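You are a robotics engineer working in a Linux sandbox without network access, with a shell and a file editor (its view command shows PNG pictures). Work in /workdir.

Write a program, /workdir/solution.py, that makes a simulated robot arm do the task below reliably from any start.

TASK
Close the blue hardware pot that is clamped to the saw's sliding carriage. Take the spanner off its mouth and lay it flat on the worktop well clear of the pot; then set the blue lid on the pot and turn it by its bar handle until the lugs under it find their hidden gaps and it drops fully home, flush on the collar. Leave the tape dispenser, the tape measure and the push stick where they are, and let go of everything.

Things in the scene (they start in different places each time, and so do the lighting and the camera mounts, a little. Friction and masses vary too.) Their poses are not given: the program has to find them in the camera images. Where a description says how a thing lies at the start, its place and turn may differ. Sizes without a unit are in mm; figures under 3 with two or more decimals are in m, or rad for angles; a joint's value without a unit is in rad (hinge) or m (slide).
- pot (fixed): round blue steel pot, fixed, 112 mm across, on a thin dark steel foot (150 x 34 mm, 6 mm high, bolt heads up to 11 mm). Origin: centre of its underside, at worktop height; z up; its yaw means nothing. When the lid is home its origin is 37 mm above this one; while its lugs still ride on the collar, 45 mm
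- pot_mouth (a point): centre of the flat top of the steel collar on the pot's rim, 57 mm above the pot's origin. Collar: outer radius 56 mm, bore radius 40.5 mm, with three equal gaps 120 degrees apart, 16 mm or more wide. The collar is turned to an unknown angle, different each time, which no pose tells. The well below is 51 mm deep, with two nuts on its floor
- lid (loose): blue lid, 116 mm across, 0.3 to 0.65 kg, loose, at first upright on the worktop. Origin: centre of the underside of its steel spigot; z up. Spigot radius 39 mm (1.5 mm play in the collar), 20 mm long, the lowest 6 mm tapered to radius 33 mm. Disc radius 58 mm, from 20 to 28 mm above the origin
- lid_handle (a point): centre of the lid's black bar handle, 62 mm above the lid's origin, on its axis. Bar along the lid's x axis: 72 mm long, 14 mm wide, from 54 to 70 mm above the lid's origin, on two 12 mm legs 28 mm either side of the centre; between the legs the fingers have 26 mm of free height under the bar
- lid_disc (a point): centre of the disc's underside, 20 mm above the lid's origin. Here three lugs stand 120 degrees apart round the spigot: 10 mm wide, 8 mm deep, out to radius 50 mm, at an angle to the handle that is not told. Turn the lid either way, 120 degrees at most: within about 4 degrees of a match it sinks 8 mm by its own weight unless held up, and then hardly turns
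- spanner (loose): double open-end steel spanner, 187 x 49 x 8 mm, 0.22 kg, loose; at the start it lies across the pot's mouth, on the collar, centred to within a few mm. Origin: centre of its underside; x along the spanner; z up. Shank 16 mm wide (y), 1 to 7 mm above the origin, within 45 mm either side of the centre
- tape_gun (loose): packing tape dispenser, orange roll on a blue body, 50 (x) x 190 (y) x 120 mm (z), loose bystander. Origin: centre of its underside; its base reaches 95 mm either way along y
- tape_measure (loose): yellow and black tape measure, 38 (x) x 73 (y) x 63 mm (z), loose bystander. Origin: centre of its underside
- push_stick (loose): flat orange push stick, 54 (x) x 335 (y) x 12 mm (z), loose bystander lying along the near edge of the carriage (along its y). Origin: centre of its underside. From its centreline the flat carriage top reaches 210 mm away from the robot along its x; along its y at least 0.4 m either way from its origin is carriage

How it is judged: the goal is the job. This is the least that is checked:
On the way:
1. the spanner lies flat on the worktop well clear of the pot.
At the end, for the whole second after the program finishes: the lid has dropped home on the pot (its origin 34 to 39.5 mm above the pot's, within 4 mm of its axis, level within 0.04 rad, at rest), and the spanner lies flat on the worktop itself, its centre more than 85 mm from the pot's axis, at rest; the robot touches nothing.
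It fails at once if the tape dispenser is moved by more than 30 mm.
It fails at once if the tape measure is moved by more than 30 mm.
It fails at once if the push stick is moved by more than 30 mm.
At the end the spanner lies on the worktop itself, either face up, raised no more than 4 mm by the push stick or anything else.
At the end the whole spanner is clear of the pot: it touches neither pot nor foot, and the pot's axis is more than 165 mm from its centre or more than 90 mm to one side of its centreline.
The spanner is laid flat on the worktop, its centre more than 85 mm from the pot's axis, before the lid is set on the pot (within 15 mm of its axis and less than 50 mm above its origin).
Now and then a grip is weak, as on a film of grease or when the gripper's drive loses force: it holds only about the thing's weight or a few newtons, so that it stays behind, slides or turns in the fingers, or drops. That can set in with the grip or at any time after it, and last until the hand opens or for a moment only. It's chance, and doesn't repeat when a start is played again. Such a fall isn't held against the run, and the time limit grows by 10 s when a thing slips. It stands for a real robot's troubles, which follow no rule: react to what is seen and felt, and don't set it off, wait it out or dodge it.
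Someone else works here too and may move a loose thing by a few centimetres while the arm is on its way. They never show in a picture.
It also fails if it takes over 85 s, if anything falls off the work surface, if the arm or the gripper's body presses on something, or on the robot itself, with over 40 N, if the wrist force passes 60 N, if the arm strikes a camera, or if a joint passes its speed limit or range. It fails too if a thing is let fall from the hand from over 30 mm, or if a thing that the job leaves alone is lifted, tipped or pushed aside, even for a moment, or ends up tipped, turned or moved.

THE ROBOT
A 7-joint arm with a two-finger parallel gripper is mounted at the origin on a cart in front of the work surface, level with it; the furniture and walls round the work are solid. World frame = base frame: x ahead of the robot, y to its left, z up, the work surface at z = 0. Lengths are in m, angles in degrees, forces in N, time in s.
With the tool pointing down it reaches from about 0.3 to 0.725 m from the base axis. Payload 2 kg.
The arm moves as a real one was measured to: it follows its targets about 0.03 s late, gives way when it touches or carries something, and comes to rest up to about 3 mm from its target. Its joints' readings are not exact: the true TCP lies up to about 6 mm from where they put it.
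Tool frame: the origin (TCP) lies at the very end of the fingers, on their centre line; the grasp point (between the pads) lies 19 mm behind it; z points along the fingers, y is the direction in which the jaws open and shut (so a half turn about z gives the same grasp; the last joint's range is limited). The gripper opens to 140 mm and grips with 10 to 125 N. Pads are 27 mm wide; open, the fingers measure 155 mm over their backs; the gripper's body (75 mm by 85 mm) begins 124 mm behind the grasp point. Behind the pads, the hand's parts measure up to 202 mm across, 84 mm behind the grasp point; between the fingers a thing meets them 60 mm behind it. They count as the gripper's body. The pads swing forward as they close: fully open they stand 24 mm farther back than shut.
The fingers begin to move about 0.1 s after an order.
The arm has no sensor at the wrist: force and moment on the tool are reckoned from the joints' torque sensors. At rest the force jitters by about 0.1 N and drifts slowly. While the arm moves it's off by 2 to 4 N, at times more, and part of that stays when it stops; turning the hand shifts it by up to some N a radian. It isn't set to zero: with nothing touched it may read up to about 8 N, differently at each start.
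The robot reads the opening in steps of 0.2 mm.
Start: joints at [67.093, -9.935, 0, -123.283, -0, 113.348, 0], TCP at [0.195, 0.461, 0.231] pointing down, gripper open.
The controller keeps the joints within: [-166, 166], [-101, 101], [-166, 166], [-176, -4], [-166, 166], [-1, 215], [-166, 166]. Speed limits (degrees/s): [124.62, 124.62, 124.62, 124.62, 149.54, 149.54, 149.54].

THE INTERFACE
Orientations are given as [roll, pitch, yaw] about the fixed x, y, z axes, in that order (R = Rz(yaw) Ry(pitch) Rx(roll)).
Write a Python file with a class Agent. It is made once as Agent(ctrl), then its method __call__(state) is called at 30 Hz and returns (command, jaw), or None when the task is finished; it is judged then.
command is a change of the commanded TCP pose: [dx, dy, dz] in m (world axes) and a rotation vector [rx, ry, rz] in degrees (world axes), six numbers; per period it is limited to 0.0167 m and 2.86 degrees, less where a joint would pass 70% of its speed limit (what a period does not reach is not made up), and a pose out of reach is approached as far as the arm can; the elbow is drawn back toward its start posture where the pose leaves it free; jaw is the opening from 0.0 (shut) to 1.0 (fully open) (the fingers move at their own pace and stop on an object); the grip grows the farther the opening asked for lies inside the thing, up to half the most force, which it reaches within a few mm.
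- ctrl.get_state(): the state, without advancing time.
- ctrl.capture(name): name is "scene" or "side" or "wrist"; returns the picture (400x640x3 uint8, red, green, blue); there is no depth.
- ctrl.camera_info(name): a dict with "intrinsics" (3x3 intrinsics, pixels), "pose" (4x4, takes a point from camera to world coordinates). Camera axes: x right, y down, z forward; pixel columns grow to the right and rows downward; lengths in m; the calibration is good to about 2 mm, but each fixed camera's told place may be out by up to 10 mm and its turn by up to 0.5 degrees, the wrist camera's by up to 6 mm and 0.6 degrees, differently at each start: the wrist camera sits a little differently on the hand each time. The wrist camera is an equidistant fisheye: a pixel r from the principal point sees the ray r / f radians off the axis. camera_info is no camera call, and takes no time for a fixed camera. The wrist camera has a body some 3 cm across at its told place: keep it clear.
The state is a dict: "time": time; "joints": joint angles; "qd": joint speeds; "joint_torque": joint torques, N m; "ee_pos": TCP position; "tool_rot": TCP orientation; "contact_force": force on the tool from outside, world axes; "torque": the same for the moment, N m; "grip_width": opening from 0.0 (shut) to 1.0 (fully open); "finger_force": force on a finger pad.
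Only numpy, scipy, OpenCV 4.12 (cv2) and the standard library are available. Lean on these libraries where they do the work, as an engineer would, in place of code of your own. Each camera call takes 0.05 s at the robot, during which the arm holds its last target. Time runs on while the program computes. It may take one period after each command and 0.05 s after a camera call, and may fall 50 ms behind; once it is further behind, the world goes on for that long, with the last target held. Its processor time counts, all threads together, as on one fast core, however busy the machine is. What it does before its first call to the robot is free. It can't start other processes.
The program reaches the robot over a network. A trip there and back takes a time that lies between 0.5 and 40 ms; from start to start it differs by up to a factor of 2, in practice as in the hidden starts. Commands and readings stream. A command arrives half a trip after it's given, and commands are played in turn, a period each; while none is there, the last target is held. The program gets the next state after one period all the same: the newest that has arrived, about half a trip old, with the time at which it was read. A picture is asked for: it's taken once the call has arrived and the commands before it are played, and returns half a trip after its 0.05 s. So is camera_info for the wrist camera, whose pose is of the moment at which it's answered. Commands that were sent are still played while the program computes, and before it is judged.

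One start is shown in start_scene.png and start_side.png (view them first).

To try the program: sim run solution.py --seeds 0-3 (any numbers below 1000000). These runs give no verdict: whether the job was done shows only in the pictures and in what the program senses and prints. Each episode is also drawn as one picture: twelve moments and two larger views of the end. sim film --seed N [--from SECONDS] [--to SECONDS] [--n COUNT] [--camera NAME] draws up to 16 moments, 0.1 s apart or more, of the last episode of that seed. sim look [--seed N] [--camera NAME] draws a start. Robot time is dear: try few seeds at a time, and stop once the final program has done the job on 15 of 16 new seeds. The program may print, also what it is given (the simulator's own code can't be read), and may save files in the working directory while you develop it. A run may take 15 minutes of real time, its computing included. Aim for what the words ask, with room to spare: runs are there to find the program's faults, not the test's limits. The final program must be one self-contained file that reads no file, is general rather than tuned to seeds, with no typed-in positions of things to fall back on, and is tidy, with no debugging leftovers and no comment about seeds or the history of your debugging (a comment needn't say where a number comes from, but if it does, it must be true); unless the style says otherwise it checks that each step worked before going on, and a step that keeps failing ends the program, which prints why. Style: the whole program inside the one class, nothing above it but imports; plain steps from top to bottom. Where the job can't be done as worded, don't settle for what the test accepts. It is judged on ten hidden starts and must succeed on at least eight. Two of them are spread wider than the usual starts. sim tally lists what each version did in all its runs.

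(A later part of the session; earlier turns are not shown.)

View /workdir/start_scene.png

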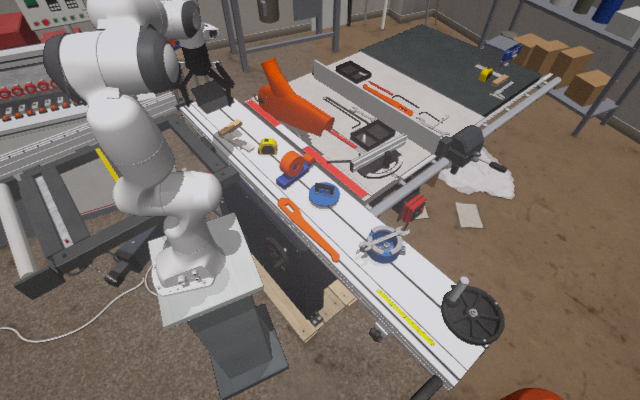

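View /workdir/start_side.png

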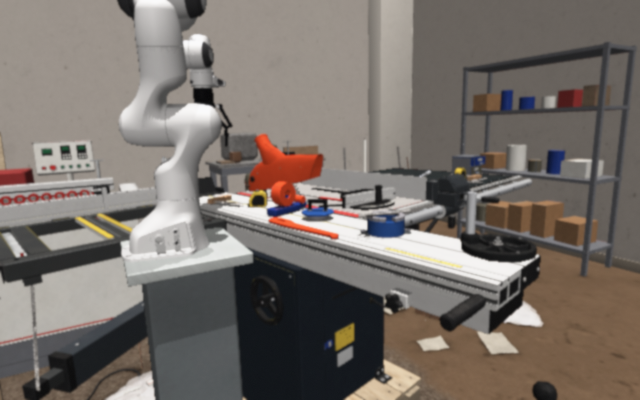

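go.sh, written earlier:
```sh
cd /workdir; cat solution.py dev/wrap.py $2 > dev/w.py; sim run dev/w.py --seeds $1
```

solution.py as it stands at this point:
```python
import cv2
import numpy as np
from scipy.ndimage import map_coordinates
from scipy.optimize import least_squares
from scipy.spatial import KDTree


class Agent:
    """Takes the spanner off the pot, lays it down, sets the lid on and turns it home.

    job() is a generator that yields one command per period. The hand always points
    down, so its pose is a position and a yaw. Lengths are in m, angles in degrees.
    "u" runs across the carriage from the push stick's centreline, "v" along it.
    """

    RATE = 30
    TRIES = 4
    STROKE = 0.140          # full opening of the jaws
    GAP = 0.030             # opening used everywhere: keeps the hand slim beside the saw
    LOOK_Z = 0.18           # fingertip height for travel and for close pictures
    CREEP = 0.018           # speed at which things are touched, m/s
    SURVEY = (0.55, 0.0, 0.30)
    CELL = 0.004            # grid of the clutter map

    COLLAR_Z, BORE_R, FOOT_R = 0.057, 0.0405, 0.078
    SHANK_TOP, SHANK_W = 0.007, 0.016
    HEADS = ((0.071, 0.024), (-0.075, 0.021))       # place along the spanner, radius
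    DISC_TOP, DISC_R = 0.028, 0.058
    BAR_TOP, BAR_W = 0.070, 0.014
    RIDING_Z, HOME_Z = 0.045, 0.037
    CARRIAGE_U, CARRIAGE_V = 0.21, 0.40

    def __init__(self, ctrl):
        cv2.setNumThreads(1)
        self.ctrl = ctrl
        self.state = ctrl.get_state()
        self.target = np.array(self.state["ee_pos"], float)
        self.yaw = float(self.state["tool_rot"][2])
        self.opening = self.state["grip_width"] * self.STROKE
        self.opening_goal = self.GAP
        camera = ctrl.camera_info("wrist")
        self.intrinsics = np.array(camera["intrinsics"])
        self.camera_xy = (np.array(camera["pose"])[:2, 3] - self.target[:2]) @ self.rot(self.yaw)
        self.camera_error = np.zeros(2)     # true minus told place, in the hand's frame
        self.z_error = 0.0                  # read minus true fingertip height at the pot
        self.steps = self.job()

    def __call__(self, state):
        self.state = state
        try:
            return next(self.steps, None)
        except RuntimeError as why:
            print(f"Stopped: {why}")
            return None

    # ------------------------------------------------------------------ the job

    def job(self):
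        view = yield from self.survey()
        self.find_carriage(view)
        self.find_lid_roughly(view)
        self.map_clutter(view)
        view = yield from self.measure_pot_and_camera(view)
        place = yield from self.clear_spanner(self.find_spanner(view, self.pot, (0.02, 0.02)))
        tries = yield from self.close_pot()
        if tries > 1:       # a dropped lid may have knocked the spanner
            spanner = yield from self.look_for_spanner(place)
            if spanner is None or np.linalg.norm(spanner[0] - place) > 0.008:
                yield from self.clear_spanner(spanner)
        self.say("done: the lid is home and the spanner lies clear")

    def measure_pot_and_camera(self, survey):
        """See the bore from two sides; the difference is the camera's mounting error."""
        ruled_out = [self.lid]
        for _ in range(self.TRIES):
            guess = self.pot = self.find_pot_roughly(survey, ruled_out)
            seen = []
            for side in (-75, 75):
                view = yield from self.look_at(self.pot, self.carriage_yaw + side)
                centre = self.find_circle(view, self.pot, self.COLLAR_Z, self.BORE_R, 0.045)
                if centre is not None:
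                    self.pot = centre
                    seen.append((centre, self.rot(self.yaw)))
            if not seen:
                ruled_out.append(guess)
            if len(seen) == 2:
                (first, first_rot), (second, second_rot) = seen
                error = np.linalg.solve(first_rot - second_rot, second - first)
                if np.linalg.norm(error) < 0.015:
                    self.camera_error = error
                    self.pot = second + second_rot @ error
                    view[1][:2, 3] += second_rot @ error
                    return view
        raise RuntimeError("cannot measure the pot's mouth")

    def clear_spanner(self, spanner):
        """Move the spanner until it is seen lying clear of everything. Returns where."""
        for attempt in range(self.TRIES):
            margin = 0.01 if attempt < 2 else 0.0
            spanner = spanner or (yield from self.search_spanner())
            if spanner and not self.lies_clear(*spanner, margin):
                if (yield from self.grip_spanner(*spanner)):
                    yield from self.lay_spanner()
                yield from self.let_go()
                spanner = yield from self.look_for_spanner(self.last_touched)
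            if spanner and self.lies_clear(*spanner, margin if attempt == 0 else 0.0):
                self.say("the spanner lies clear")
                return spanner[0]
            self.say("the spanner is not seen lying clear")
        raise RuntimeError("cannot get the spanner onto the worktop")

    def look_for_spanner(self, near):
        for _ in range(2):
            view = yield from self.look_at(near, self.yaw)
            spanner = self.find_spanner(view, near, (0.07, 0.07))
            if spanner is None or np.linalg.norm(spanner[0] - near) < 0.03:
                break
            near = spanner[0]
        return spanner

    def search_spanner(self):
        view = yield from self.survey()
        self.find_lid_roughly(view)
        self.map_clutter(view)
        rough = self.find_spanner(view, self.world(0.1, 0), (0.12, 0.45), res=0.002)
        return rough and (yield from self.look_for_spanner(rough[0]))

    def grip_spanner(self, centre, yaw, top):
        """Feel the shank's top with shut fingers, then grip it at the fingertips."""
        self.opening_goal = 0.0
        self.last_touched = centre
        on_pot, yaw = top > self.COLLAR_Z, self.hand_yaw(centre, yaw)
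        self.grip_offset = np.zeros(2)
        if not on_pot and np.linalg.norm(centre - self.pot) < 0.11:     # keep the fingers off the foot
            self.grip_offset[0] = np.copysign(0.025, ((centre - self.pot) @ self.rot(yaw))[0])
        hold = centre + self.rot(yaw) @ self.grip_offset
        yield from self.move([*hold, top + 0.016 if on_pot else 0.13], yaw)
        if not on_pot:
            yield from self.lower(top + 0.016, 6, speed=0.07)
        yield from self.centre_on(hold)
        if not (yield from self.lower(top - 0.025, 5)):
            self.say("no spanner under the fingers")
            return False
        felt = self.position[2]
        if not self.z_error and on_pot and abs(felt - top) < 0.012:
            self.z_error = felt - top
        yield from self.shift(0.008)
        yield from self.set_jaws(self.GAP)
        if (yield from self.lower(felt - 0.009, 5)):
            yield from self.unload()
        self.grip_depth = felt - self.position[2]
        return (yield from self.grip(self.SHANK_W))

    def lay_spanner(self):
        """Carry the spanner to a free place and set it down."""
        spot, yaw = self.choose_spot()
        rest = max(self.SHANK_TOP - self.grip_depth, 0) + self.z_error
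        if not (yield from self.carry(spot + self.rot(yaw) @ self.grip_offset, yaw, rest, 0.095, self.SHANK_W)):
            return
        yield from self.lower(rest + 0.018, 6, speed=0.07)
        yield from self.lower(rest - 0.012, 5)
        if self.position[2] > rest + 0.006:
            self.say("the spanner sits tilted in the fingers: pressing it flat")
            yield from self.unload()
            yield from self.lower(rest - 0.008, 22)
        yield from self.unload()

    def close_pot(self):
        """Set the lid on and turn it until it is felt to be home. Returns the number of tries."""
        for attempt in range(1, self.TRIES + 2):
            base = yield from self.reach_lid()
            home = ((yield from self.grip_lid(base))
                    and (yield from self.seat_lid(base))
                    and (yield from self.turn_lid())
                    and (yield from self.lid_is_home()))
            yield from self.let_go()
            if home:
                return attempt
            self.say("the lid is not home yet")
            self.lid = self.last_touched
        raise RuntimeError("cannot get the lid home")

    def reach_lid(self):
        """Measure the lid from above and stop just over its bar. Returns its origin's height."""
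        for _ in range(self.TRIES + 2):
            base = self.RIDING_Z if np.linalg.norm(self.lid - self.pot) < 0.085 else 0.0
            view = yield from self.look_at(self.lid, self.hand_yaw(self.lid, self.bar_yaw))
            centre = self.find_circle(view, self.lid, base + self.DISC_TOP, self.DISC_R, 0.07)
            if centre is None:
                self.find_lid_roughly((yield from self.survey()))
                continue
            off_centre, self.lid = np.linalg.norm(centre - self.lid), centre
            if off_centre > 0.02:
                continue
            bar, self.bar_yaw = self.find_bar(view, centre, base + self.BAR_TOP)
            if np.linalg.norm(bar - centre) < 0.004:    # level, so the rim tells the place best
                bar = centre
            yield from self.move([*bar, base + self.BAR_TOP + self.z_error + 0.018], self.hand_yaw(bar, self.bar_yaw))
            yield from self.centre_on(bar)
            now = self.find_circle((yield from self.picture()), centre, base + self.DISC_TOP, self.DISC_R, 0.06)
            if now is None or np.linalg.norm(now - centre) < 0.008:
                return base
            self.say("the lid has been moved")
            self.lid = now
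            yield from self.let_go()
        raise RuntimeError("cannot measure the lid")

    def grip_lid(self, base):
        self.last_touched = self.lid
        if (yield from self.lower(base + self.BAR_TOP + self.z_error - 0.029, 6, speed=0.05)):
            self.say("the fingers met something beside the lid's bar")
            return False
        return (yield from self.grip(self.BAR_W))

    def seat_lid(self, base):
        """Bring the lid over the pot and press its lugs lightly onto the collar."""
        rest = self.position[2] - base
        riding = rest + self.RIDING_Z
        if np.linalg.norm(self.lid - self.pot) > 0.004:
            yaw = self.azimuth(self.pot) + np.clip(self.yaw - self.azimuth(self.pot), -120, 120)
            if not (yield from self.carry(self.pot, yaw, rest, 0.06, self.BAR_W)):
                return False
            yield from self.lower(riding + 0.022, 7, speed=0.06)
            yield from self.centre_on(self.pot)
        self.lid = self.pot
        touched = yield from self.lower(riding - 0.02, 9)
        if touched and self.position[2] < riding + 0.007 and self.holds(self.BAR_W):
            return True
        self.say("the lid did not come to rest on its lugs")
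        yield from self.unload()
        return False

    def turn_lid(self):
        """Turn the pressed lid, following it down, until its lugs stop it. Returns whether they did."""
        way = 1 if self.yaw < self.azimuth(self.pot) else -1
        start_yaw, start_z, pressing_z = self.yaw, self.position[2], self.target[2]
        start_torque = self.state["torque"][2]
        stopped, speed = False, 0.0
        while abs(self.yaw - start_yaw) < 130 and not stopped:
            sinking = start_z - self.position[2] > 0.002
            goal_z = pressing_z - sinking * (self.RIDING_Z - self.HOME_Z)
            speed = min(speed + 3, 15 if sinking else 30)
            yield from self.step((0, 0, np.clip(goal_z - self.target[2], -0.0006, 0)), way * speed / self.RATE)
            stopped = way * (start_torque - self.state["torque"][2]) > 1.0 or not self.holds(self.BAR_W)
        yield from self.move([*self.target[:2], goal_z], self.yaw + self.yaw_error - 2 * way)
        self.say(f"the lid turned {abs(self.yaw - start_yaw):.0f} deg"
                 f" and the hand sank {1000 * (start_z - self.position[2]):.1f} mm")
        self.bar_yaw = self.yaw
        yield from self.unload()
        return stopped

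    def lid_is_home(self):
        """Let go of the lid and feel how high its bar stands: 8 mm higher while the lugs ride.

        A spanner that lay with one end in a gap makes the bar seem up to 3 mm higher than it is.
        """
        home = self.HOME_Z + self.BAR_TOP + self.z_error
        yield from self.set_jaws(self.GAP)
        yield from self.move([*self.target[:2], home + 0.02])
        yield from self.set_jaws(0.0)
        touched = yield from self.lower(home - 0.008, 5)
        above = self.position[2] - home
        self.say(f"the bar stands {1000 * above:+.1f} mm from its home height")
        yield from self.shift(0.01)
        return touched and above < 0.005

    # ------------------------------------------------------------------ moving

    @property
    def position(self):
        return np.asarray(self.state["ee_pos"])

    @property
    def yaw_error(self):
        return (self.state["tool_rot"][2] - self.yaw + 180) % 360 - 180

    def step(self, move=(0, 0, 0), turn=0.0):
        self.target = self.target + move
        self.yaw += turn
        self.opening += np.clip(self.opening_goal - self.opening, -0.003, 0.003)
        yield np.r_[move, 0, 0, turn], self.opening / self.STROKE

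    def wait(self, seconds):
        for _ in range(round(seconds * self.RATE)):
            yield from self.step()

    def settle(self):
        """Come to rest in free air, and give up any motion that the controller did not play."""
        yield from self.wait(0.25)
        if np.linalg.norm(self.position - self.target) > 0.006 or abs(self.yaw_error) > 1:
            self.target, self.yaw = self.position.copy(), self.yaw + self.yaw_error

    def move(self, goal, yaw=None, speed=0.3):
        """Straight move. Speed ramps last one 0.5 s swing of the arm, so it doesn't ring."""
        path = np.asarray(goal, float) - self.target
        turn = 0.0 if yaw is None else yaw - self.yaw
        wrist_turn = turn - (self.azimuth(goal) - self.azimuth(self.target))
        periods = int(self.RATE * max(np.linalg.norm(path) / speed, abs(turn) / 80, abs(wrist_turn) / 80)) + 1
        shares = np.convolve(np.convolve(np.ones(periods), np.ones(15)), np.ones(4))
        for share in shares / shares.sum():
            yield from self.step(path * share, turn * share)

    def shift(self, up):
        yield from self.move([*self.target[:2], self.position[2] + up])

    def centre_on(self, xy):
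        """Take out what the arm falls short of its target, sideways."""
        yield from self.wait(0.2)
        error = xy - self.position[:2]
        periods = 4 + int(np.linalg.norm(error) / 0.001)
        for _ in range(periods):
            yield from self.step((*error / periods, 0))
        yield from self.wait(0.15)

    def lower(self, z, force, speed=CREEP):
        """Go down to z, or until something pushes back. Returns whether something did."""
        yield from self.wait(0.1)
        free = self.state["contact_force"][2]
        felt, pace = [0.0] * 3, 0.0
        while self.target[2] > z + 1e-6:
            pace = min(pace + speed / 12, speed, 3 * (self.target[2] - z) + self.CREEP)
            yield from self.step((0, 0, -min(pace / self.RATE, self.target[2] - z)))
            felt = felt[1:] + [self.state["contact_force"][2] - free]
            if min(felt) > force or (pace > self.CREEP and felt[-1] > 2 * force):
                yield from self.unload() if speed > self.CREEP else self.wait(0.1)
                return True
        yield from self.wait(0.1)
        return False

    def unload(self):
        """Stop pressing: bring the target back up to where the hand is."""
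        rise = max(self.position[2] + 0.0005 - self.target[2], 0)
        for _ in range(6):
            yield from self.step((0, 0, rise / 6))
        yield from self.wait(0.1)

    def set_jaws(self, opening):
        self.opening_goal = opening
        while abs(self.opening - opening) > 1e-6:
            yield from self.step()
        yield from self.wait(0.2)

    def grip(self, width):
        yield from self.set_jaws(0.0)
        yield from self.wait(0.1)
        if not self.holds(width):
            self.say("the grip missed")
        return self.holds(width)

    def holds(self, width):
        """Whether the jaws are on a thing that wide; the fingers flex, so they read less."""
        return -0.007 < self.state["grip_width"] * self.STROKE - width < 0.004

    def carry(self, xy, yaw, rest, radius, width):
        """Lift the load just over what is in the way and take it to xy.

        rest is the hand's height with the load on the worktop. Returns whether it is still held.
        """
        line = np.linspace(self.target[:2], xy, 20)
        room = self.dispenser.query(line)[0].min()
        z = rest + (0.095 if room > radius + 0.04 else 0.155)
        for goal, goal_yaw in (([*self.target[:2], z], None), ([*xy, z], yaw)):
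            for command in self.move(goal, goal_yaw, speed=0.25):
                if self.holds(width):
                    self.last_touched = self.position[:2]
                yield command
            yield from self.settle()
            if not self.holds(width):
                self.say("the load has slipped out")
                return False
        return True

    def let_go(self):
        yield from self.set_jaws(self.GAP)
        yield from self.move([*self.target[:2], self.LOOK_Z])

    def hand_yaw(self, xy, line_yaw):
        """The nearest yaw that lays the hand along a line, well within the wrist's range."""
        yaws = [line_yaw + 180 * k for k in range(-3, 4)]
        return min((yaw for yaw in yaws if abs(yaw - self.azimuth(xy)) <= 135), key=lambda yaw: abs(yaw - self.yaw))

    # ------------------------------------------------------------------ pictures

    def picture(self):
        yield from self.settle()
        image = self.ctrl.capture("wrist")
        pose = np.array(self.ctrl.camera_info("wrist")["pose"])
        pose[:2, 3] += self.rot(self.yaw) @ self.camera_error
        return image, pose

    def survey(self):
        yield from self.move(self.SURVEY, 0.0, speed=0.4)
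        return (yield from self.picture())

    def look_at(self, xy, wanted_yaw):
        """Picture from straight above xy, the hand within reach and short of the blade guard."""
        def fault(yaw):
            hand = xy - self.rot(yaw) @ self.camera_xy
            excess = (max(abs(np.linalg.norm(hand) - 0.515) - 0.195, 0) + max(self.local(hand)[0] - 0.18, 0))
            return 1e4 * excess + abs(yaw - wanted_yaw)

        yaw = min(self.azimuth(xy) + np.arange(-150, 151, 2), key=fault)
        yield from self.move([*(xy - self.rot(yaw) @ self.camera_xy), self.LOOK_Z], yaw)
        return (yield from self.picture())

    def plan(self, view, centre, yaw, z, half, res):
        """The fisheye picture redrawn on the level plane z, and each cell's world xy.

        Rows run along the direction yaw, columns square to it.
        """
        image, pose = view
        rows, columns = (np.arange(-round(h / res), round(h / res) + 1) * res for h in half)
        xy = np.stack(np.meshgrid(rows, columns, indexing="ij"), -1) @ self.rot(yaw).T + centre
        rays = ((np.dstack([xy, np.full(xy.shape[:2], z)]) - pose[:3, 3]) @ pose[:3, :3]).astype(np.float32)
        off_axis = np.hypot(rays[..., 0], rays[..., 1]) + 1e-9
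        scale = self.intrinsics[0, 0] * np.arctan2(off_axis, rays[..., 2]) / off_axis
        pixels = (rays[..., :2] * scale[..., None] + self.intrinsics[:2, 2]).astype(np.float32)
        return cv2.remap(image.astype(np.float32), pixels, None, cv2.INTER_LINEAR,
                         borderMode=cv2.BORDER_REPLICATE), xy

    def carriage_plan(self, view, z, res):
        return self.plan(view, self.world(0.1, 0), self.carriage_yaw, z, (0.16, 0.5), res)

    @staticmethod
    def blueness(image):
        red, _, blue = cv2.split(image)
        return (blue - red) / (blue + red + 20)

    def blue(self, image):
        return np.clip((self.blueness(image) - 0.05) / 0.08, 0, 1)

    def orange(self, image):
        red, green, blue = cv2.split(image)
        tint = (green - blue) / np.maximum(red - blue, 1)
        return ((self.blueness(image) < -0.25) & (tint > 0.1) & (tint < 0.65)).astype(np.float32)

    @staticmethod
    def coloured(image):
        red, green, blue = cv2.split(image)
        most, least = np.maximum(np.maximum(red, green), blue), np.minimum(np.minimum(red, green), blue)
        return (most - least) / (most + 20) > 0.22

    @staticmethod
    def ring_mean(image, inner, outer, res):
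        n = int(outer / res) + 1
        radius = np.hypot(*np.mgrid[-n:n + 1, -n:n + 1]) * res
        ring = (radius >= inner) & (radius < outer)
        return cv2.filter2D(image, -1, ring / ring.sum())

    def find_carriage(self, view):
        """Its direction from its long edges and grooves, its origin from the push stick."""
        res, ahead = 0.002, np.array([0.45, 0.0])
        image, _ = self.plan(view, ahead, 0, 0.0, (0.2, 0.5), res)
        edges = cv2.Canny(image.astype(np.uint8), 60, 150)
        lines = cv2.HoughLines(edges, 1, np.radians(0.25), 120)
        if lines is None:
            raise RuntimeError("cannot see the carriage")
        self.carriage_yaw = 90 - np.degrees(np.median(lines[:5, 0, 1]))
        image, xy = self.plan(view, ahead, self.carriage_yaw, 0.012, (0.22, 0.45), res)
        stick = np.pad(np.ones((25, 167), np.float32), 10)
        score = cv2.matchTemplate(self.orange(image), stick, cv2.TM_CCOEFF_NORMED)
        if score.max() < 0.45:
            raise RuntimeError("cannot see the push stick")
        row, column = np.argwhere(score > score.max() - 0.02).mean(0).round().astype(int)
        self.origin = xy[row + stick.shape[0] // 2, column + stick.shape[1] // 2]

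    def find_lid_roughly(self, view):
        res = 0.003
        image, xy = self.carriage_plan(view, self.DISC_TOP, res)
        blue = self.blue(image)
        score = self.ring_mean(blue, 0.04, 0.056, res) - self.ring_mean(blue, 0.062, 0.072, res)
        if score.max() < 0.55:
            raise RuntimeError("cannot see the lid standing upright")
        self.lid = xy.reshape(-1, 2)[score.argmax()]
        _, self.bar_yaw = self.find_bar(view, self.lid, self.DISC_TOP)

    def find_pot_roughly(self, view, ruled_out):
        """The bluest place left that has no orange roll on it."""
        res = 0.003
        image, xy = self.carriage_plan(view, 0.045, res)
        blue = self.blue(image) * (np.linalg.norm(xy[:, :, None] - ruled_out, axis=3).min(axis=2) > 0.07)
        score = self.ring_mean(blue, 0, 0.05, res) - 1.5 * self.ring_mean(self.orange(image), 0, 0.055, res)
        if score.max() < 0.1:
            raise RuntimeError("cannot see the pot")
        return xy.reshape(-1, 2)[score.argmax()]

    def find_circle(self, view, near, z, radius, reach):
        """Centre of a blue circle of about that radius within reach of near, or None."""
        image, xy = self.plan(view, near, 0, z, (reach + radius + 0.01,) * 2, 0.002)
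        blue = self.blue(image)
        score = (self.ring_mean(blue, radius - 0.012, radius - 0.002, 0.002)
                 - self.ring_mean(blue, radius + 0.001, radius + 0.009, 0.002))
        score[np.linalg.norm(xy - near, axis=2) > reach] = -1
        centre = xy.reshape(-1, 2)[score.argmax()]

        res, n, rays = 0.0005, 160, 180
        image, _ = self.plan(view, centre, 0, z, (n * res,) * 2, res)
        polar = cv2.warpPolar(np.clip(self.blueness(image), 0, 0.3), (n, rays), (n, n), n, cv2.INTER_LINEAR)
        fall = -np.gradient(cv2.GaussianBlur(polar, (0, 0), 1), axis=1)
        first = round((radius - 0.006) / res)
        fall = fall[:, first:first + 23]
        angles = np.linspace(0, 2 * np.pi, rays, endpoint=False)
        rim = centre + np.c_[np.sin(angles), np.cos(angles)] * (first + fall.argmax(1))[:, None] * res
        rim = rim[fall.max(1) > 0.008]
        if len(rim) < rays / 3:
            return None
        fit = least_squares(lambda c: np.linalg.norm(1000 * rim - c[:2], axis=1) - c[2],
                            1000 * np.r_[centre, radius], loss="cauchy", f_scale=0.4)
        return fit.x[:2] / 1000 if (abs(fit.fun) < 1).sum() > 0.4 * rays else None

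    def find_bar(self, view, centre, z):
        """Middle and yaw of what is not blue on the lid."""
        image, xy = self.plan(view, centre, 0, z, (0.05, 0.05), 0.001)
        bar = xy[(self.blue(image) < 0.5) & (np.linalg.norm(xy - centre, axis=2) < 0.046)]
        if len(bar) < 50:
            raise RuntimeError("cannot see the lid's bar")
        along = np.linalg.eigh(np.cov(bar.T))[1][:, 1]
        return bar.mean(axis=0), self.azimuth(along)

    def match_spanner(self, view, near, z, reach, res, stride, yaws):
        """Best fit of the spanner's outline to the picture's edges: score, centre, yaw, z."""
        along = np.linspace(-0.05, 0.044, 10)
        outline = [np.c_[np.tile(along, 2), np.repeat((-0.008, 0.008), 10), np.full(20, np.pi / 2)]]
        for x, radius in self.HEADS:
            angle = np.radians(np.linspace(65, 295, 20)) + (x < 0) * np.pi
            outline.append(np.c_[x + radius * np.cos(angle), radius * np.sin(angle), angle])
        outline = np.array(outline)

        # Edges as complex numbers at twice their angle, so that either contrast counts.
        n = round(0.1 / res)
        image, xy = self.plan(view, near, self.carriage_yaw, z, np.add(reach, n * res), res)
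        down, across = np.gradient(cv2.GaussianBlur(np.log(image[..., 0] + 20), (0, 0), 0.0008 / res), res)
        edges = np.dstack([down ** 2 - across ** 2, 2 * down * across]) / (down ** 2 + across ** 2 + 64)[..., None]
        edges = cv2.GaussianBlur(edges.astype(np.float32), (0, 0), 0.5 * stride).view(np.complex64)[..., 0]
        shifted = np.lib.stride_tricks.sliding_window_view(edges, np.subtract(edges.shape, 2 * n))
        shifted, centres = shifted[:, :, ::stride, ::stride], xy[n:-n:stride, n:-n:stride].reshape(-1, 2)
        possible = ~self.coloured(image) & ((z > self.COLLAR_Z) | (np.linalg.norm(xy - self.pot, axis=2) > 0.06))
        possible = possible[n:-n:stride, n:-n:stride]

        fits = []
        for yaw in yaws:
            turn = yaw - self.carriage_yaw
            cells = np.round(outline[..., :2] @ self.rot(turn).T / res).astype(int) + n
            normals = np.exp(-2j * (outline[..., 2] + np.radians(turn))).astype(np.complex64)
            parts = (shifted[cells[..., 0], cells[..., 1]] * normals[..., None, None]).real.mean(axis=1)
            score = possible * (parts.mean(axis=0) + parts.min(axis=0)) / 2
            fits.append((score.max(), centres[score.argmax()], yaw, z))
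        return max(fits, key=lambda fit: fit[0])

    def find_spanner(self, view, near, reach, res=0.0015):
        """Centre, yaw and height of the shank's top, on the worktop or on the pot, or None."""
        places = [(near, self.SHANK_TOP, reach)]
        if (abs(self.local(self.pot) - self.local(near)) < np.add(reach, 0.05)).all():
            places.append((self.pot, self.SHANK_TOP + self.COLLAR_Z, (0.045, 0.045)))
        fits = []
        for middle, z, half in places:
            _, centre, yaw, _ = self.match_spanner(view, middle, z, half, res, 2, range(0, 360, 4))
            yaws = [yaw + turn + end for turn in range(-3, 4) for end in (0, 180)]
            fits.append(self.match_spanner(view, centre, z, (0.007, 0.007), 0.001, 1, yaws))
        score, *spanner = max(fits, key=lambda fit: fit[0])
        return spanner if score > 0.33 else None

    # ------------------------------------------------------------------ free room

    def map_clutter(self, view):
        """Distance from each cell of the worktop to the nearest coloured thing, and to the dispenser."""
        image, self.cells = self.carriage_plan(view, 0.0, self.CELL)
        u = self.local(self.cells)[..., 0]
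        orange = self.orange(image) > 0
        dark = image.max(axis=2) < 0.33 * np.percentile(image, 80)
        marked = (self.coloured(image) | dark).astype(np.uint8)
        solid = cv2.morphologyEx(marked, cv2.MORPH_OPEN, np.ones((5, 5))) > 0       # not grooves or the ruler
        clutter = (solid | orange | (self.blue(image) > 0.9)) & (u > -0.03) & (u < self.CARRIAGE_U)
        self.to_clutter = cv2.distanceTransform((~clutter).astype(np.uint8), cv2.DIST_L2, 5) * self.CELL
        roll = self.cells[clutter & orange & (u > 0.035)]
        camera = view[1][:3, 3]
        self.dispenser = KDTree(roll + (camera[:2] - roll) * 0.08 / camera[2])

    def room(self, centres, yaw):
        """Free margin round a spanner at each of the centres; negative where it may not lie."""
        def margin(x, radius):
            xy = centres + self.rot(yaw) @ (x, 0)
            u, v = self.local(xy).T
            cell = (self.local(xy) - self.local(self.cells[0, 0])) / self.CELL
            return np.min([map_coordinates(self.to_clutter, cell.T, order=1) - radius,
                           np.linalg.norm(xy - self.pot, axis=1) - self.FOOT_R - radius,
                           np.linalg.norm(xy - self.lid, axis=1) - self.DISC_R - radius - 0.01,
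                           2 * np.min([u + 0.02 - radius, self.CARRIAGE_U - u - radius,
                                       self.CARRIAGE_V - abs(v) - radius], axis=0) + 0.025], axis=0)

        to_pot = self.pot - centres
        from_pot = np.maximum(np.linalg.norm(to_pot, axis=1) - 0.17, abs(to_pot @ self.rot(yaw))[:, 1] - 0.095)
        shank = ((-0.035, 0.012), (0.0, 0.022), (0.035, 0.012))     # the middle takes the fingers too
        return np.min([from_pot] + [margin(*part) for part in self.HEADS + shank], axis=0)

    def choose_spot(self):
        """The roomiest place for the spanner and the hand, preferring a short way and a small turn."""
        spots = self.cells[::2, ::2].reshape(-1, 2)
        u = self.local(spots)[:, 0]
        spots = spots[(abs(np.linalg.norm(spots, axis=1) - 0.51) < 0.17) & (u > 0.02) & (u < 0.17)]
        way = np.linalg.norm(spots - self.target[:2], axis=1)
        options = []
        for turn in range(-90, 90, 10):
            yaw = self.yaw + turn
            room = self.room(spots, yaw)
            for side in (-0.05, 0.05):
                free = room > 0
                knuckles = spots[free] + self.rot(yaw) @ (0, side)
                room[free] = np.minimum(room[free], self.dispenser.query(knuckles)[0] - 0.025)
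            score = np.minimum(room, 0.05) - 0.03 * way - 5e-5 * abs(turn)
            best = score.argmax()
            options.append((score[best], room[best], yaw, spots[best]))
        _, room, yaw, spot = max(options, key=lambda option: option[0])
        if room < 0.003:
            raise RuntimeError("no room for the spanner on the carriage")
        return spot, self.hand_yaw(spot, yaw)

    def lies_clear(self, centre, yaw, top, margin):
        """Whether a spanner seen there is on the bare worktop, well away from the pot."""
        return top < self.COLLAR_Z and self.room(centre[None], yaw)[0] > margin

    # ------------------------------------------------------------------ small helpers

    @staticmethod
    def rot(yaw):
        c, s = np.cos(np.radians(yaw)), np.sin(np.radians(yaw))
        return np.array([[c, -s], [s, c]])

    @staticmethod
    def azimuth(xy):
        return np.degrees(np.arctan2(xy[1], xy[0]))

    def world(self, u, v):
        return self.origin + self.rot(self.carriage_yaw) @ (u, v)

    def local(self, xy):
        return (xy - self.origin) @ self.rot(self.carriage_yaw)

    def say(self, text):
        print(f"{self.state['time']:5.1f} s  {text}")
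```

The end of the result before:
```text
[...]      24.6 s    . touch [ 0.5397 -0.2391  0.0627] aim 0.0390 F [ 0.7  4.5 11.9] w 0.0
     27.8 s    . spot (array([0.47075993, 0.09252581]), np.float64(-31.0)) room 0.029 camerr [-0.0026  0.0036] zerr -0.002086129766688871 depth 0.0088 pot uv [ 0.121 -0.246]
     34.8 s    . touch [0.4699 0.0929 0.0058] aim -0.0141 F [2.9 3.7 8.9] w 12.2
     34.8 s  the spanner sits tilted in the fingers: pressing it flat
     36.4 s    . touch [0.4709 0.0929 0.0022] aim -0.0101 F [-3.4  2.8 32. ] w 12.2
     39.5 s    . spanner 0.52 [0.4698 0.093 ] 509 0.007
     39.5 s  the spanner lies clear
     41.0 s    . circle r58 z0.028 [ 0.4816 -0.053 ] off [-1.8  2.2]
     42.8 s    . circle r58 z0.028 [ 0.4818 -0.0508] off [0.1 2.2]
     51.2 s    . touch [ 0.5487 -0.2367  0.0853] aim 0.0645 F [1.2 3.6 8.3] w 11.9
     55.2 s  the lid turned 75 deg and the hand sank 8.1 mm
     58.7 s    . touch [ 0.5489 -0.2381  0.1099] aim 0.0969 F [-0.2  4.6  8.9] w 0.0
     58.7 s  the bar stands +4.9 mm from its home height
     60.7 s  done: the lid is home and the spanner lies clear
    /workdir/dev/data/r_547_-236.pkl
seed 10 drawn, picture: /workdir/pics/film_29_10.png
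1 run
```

```bash
cd /workdir; python3 - <<'E'
s=open('solution.py').read()
def rep(a,b):
    global s
    assert s.count(a)==1,a
    s=s.replace(a,b)
rep('''        place = yield from self.clear_spanner(self.find_spanner(view, self.pot, (0.02, 0.02)))
''','''        spanner = self.find_spanner(view, self.pot, (0.02, 0.02))
        yield from self.feel_collar(view, spanner[1] if spanner else self.yaw)
        place = yield from self.clear_spanner(spanner)
''')
rep('''    def clear_spanner(''','''    def feel_collar(self, view, spanner_yaw):
        """Touch the collar beside the spanner, away from the gaps, to learn the fingertips' true height."""
        def gap_seen(xy):
            return self.blue(self.plan(view, xy, spanner_yaw, self.COLLAR_Z, (0.02, 0.004), 0.001)[0]).mean()

        self.opening_goal = 0.0
        for xy in sorted((self.pot + self.rot(spanner_yaw) @ (0, side) for side in (-0.048, 0.048)), key=gap_seen):
            yield from self.move([*xy, self.COLLAR_Z + 0.016], self.hand_yaw(xy, spanner_yaw))
            touched = yield from self.lower(self.COLLAR_Z - 0.014, 5)
            self.z_error = self.position[2] - self.COLLAR_Z
            yield from self.shift(0.025)
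            if touched and abs(self.z_error) < 0.009:
                return
        raise RuntimeError("cannot feel the collar where it was seen")

    def clear_spanner(''')
rep('''        if not self.z_error and on_pot and abs(felt - top) < 0.012:
            self.z_error = felt - top
''','')
rep('''        hold = centre + self.rot(yaw) @ self.grip_offset
        yield from self.move([*hold, top + 0.016 if on_pot else 0.13], yaw)
        if not on_pot:
            yield from self.lower(top + 0.016, 6, speed=0.07)
''','''        hold, top = centre + self.rot(yaw) @ self.grip_offset, top + self.z_error
        yield from self.move([*hold, top + 0.008 if on_pot else 0.13], yaw)
        if not on_pot:
            yield from self.lower(top + 0.01, 6, speed=0.07)
''')
rep("lower(top - 0.025, 5)","lower(top - 0.018, 5)")
rep('''            yield from self.unload()
            yield from self.lower(rest - 0.008, 22)''','''            yield from self.unload()
            yield from self.set_jaws(self.SHANK_W - 0.0025)
            yield from self.lower(rest - 0.008, 14)''')
rep('''        """Let go of the lid and feel how high its bar stands: 8 mm higher while the lugs ride.

        A spanner that lay with one end in a gap makes the bar seem up to 3 mm higher than it is.
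        """
''','''        """Let go of the lid and feel how high its bar stands: 8 mm higher while the lugs ride."""
''')
rep("above < 0.005","above < 0.0025")
rep("        self.steps = self.job()\n","""        self.origin = self.carriage_yaw = None              # the carriage's frame
        self.pot = self.lid = self.bar_yaw = None
        self.cells = self.to_clutter = self.dispenser = None
        self.last_touched = None            # where the thing being moved was last felt
        self.grip_offset = self.grip_depth = None           # how the spanner sits in the fingers
        self.steps = self.job()
""")
open('solution.py','w').write(s)
E
sh dev/go.sh 10-13 | grep -v -e "circle r40" -e "0.007$"
```

```text
seed 10: ran (50.24 s, 0.33 s of it while the program computed)
  peaks (forces smoothed over 0.04 s; joint_speed as a share of its limit): {'wrist_N': 11.29, 'joint_speed': 0.5}
  printed:
      7.3 s    . spanner 0.57 [ 0.5439 -0.2406] 158 0.064
     10.9 s    . touch [ 0.53   -0.2798  0.0599] aim 0.0430 F [ 0.9  4.9 10.9] w 0.0
     14.1 s    . touch [ 0.544  -0.2405  0.0632] aim 0.0489 F [ 1.3  4.2 11.4] w 0.0
     17.2 s    . spot (array([0.47075993, 0.09252581]), np.float64(-32.000000000000014)) room 0.028 camerr [-0.0026  0.0036] zerr 0.0029035668850892413 depth 0.0088 pot uv [ 0.121 -0.246]
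     24.5 s    . touch [0.4698 0.093  0.007 ] aim -0.0091 F [3.  3.8 6.7] w 12.2
     27.6 s  the spanner lies clear
     29.1 s    . circle r58 z0.028 [ 0.4816 -0.053 ] off [-1.8  2.2]
     30.9 s    . circle r58 z0.028 [ 0.4817 -0.0509] off [0.1 2.1]
     39.3 s    . touch [ 0.5488 -0.2366  0.0904] aim 0.0697 F [1.3 5.1 9.1] w 11.5
     43.0 s  the lid turned 74 deg and the hand sank 8.1 mm
     47.0 s    . touch [ 0.5489 -0.2381  0.1098] aim 0.1019 F [ 0.1  5.2 11.3] w 0.0
     47.0 s  the bar stands -0.1 mm from its home height
     48.9 s  done: the lid is home and the spanner lies clear
    /workdir/dev/data/r_547_-236.pkl
seed 11: ran (53.55 s, 0.24 s of it while the program computed)
  peaks (forces smoothed over 0.04 s; joint_speed as a share of its limit): {'wrist_N': 14.15, 'joint_speed': 0.52}
  printed:
      7.3 s    . spanner 0.64 [0.4058 0.2851] 26 0.064
     10.3 s    . touch [0.3831 0.3303 0.0592] aim 0.0430 F [-4.   0.2  9.5] w 0.0
     13.3 s    . touch [0.4052 0.2848 0.0663] aim 0.0482 F [-4.6  1.   8.8] w 0.0
     16.5 s    . spot (array([ 0.51770647, -0.10005915]), np.float64(-33.99999999999997)) room 0.046 camerr [-0.0048 -0.0046] zerr 0.002226572018319474 depth 0.0086 pot uv [0.113 0.287]
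     24.2 s    . touch [ 0.5182 -0.0992  0.0028] aim -0.0098 F [-3.6  4.   5.2] w 12.4
     27.3 s  the spanner lies clear
     29.0 s    . circle r58 z0.028 [ 0.5564 -0.2885] off [-5.2 -9.8]
     30.8 s    . circle r58 z0.028 [ 0.5557 -0.2877] off [-0.7  0.9]
     42.1 s    . touch [0.4052 0.2874 0.0874] aim 0.0686 F [-4.8  3.   8.3] w 11.6
     46.4 s  the lid turned 94 deg and the hand sank 8.0 mm
     50.3 s    . touch [0.4055 0.2868 0.1091] aim 0.1012 F [-3.2 -0.1  6.8] w 0.0
     50.3 s  the bar stands -0.1 mm from its home height
     52.2 s  done: the lid is home and the spanner lies clear
    /workdir/dev/data/r_404_286.pkl
seed 12: ran (48.63 s, 0.18 s of it while the program computed)
  peaks (forces smoothed over 0.04 s; joint_speed as a share of its limit): {'wrist_N': 13.0, 'joint_speed': 0.54}
  printed:
      7.1 s    . spanner 0.69 [ 0.5614 -0.1904] 330 0.064
     10.7 s    . touch [ 0.5388 -0.2284  0.0598] aim 0.0430 F [-0.1  4.5  7.8] w 0.0
     13.6 s    . touch [ 0.5616 -0.1903  0.067 ] aim 0.0488 F [-0.8  5.   8.2] w 0.0
     16.8 s    . spot (array([ 0.55224289, -0.34121312]), np.float64(9.999999999999993)) room 0.047 camerr [0.0018 0.0003] zerr 0.0027927548190615353 depth 0.0088 pot uv [ 0.149 -0.211]
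     22.5 s    . touch [ 0.552  -0.3399  0.0038] aim -0.0092 F [-1.3  5.1  6.9] w 12.4
     25.6 s  the spanner lies clear
     27.8 s    . circle r58 z0.028 [0.4759 0.0794] off [2.9 2. ]
     29.6 s    . circle r58 z0.028 [0.4766 0.0792] off [ 0.7 -0.2]
     38.3 s    . touch [ 0.563 -0.188  0.09 ] aim 0.0693 F [-0.7  4.7 10.1] w 11.6
     41.5 s  the lid turned 62 deg and the hand sank 8.0 mm
     45.3 s    . touch [ 0.5636 -0.1895  0.1098] aim 0.1018 F [-1.2  3.7  8.1] w 0.0
     45.3 s  the bar stands +0.0 mm from its home height
     47.3 s  done: the lid is home and the spanner lies clear
    /workdir/dev/data/r_562_-187.pkl
seed 13: ran (47.51 s, 0.38 s of it while the program computed)
  peaks (forces smoothed over 0.04 s; joint_speed as a share of its limit): {'wrist_N': 13.78, 'joint_speed': 0.54}; upsets: ['lid was moved 32 mm at 3.5 s']
  printed:
      7.1 s    . spanner 0.62 [ 0.5167 -0.1142] 206 0.064
     10.0 s    . touch [ 0.5362 -0.1612  0.0596] aim 0.0430 F [-0.7  5.5 11.3] w -0.0
     13.0 s    . touch [ 0.5166 -0.1143  0.066 ] aim 0.0486 F [-1.5  5.5  9.8] w 0.0
     16.1 s    . spot (array([ 0.53350506, -0.27789729]), np.float64(26.000000000000004)) room 0.050 camerr [ 0.0013 -0.0051] zerr 0.00257340845625096 depth 0.0087 pot uv [ 0.122 -0.133]
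     21.6 s    . touch [ 0.5332 -0.2769  0.0076] aim -0.0094 F [0.1 6.7 7.2] w 11.2
     24.6 s  the spanner lies clear
     26.7 s    . circle r58 z0.028 [ 0.4845 -0.0009] off [  9.  -37.6]
     27.8 s    . circle r58 z0.028 [ 0.4844 -0.0013] off [-0.1 -0.3]
     29.6 s    . circle r58 z0.028 [ 0.4848 -0.0017] off [ 0.4 -0.4]
     37.4 s    . touch [ 0.5154 -0.119   0.0949] aim 0.0691 F [-0.2  5.6 10.2] w 10.8
     40.3 s  the lid turned 53 deg and the hand sank 8.0 mm
     44.2 s    . touch [ 0.5161 -0.1192  0.1093] aim 0.1016 F [-0.8  5.6 10.1] w 0.0
     44.2 s  the bar stands -0.3 mm from its home height
     46.2 s  done: the lid is home and the spanner lies clear
    /workdir/dev/data/r_514_-118.pkl
seed 10 drawn, picture: /workdir/pics/film_33_10.png
seed 11 drawn, picture: /workdir/pics/film_33_11.png
seed 12 drawn, picture: /workdir/pics/film_33_12.png
seed 13 drawn, picture: /workdir/pics/film_33_13.png
4 run
```

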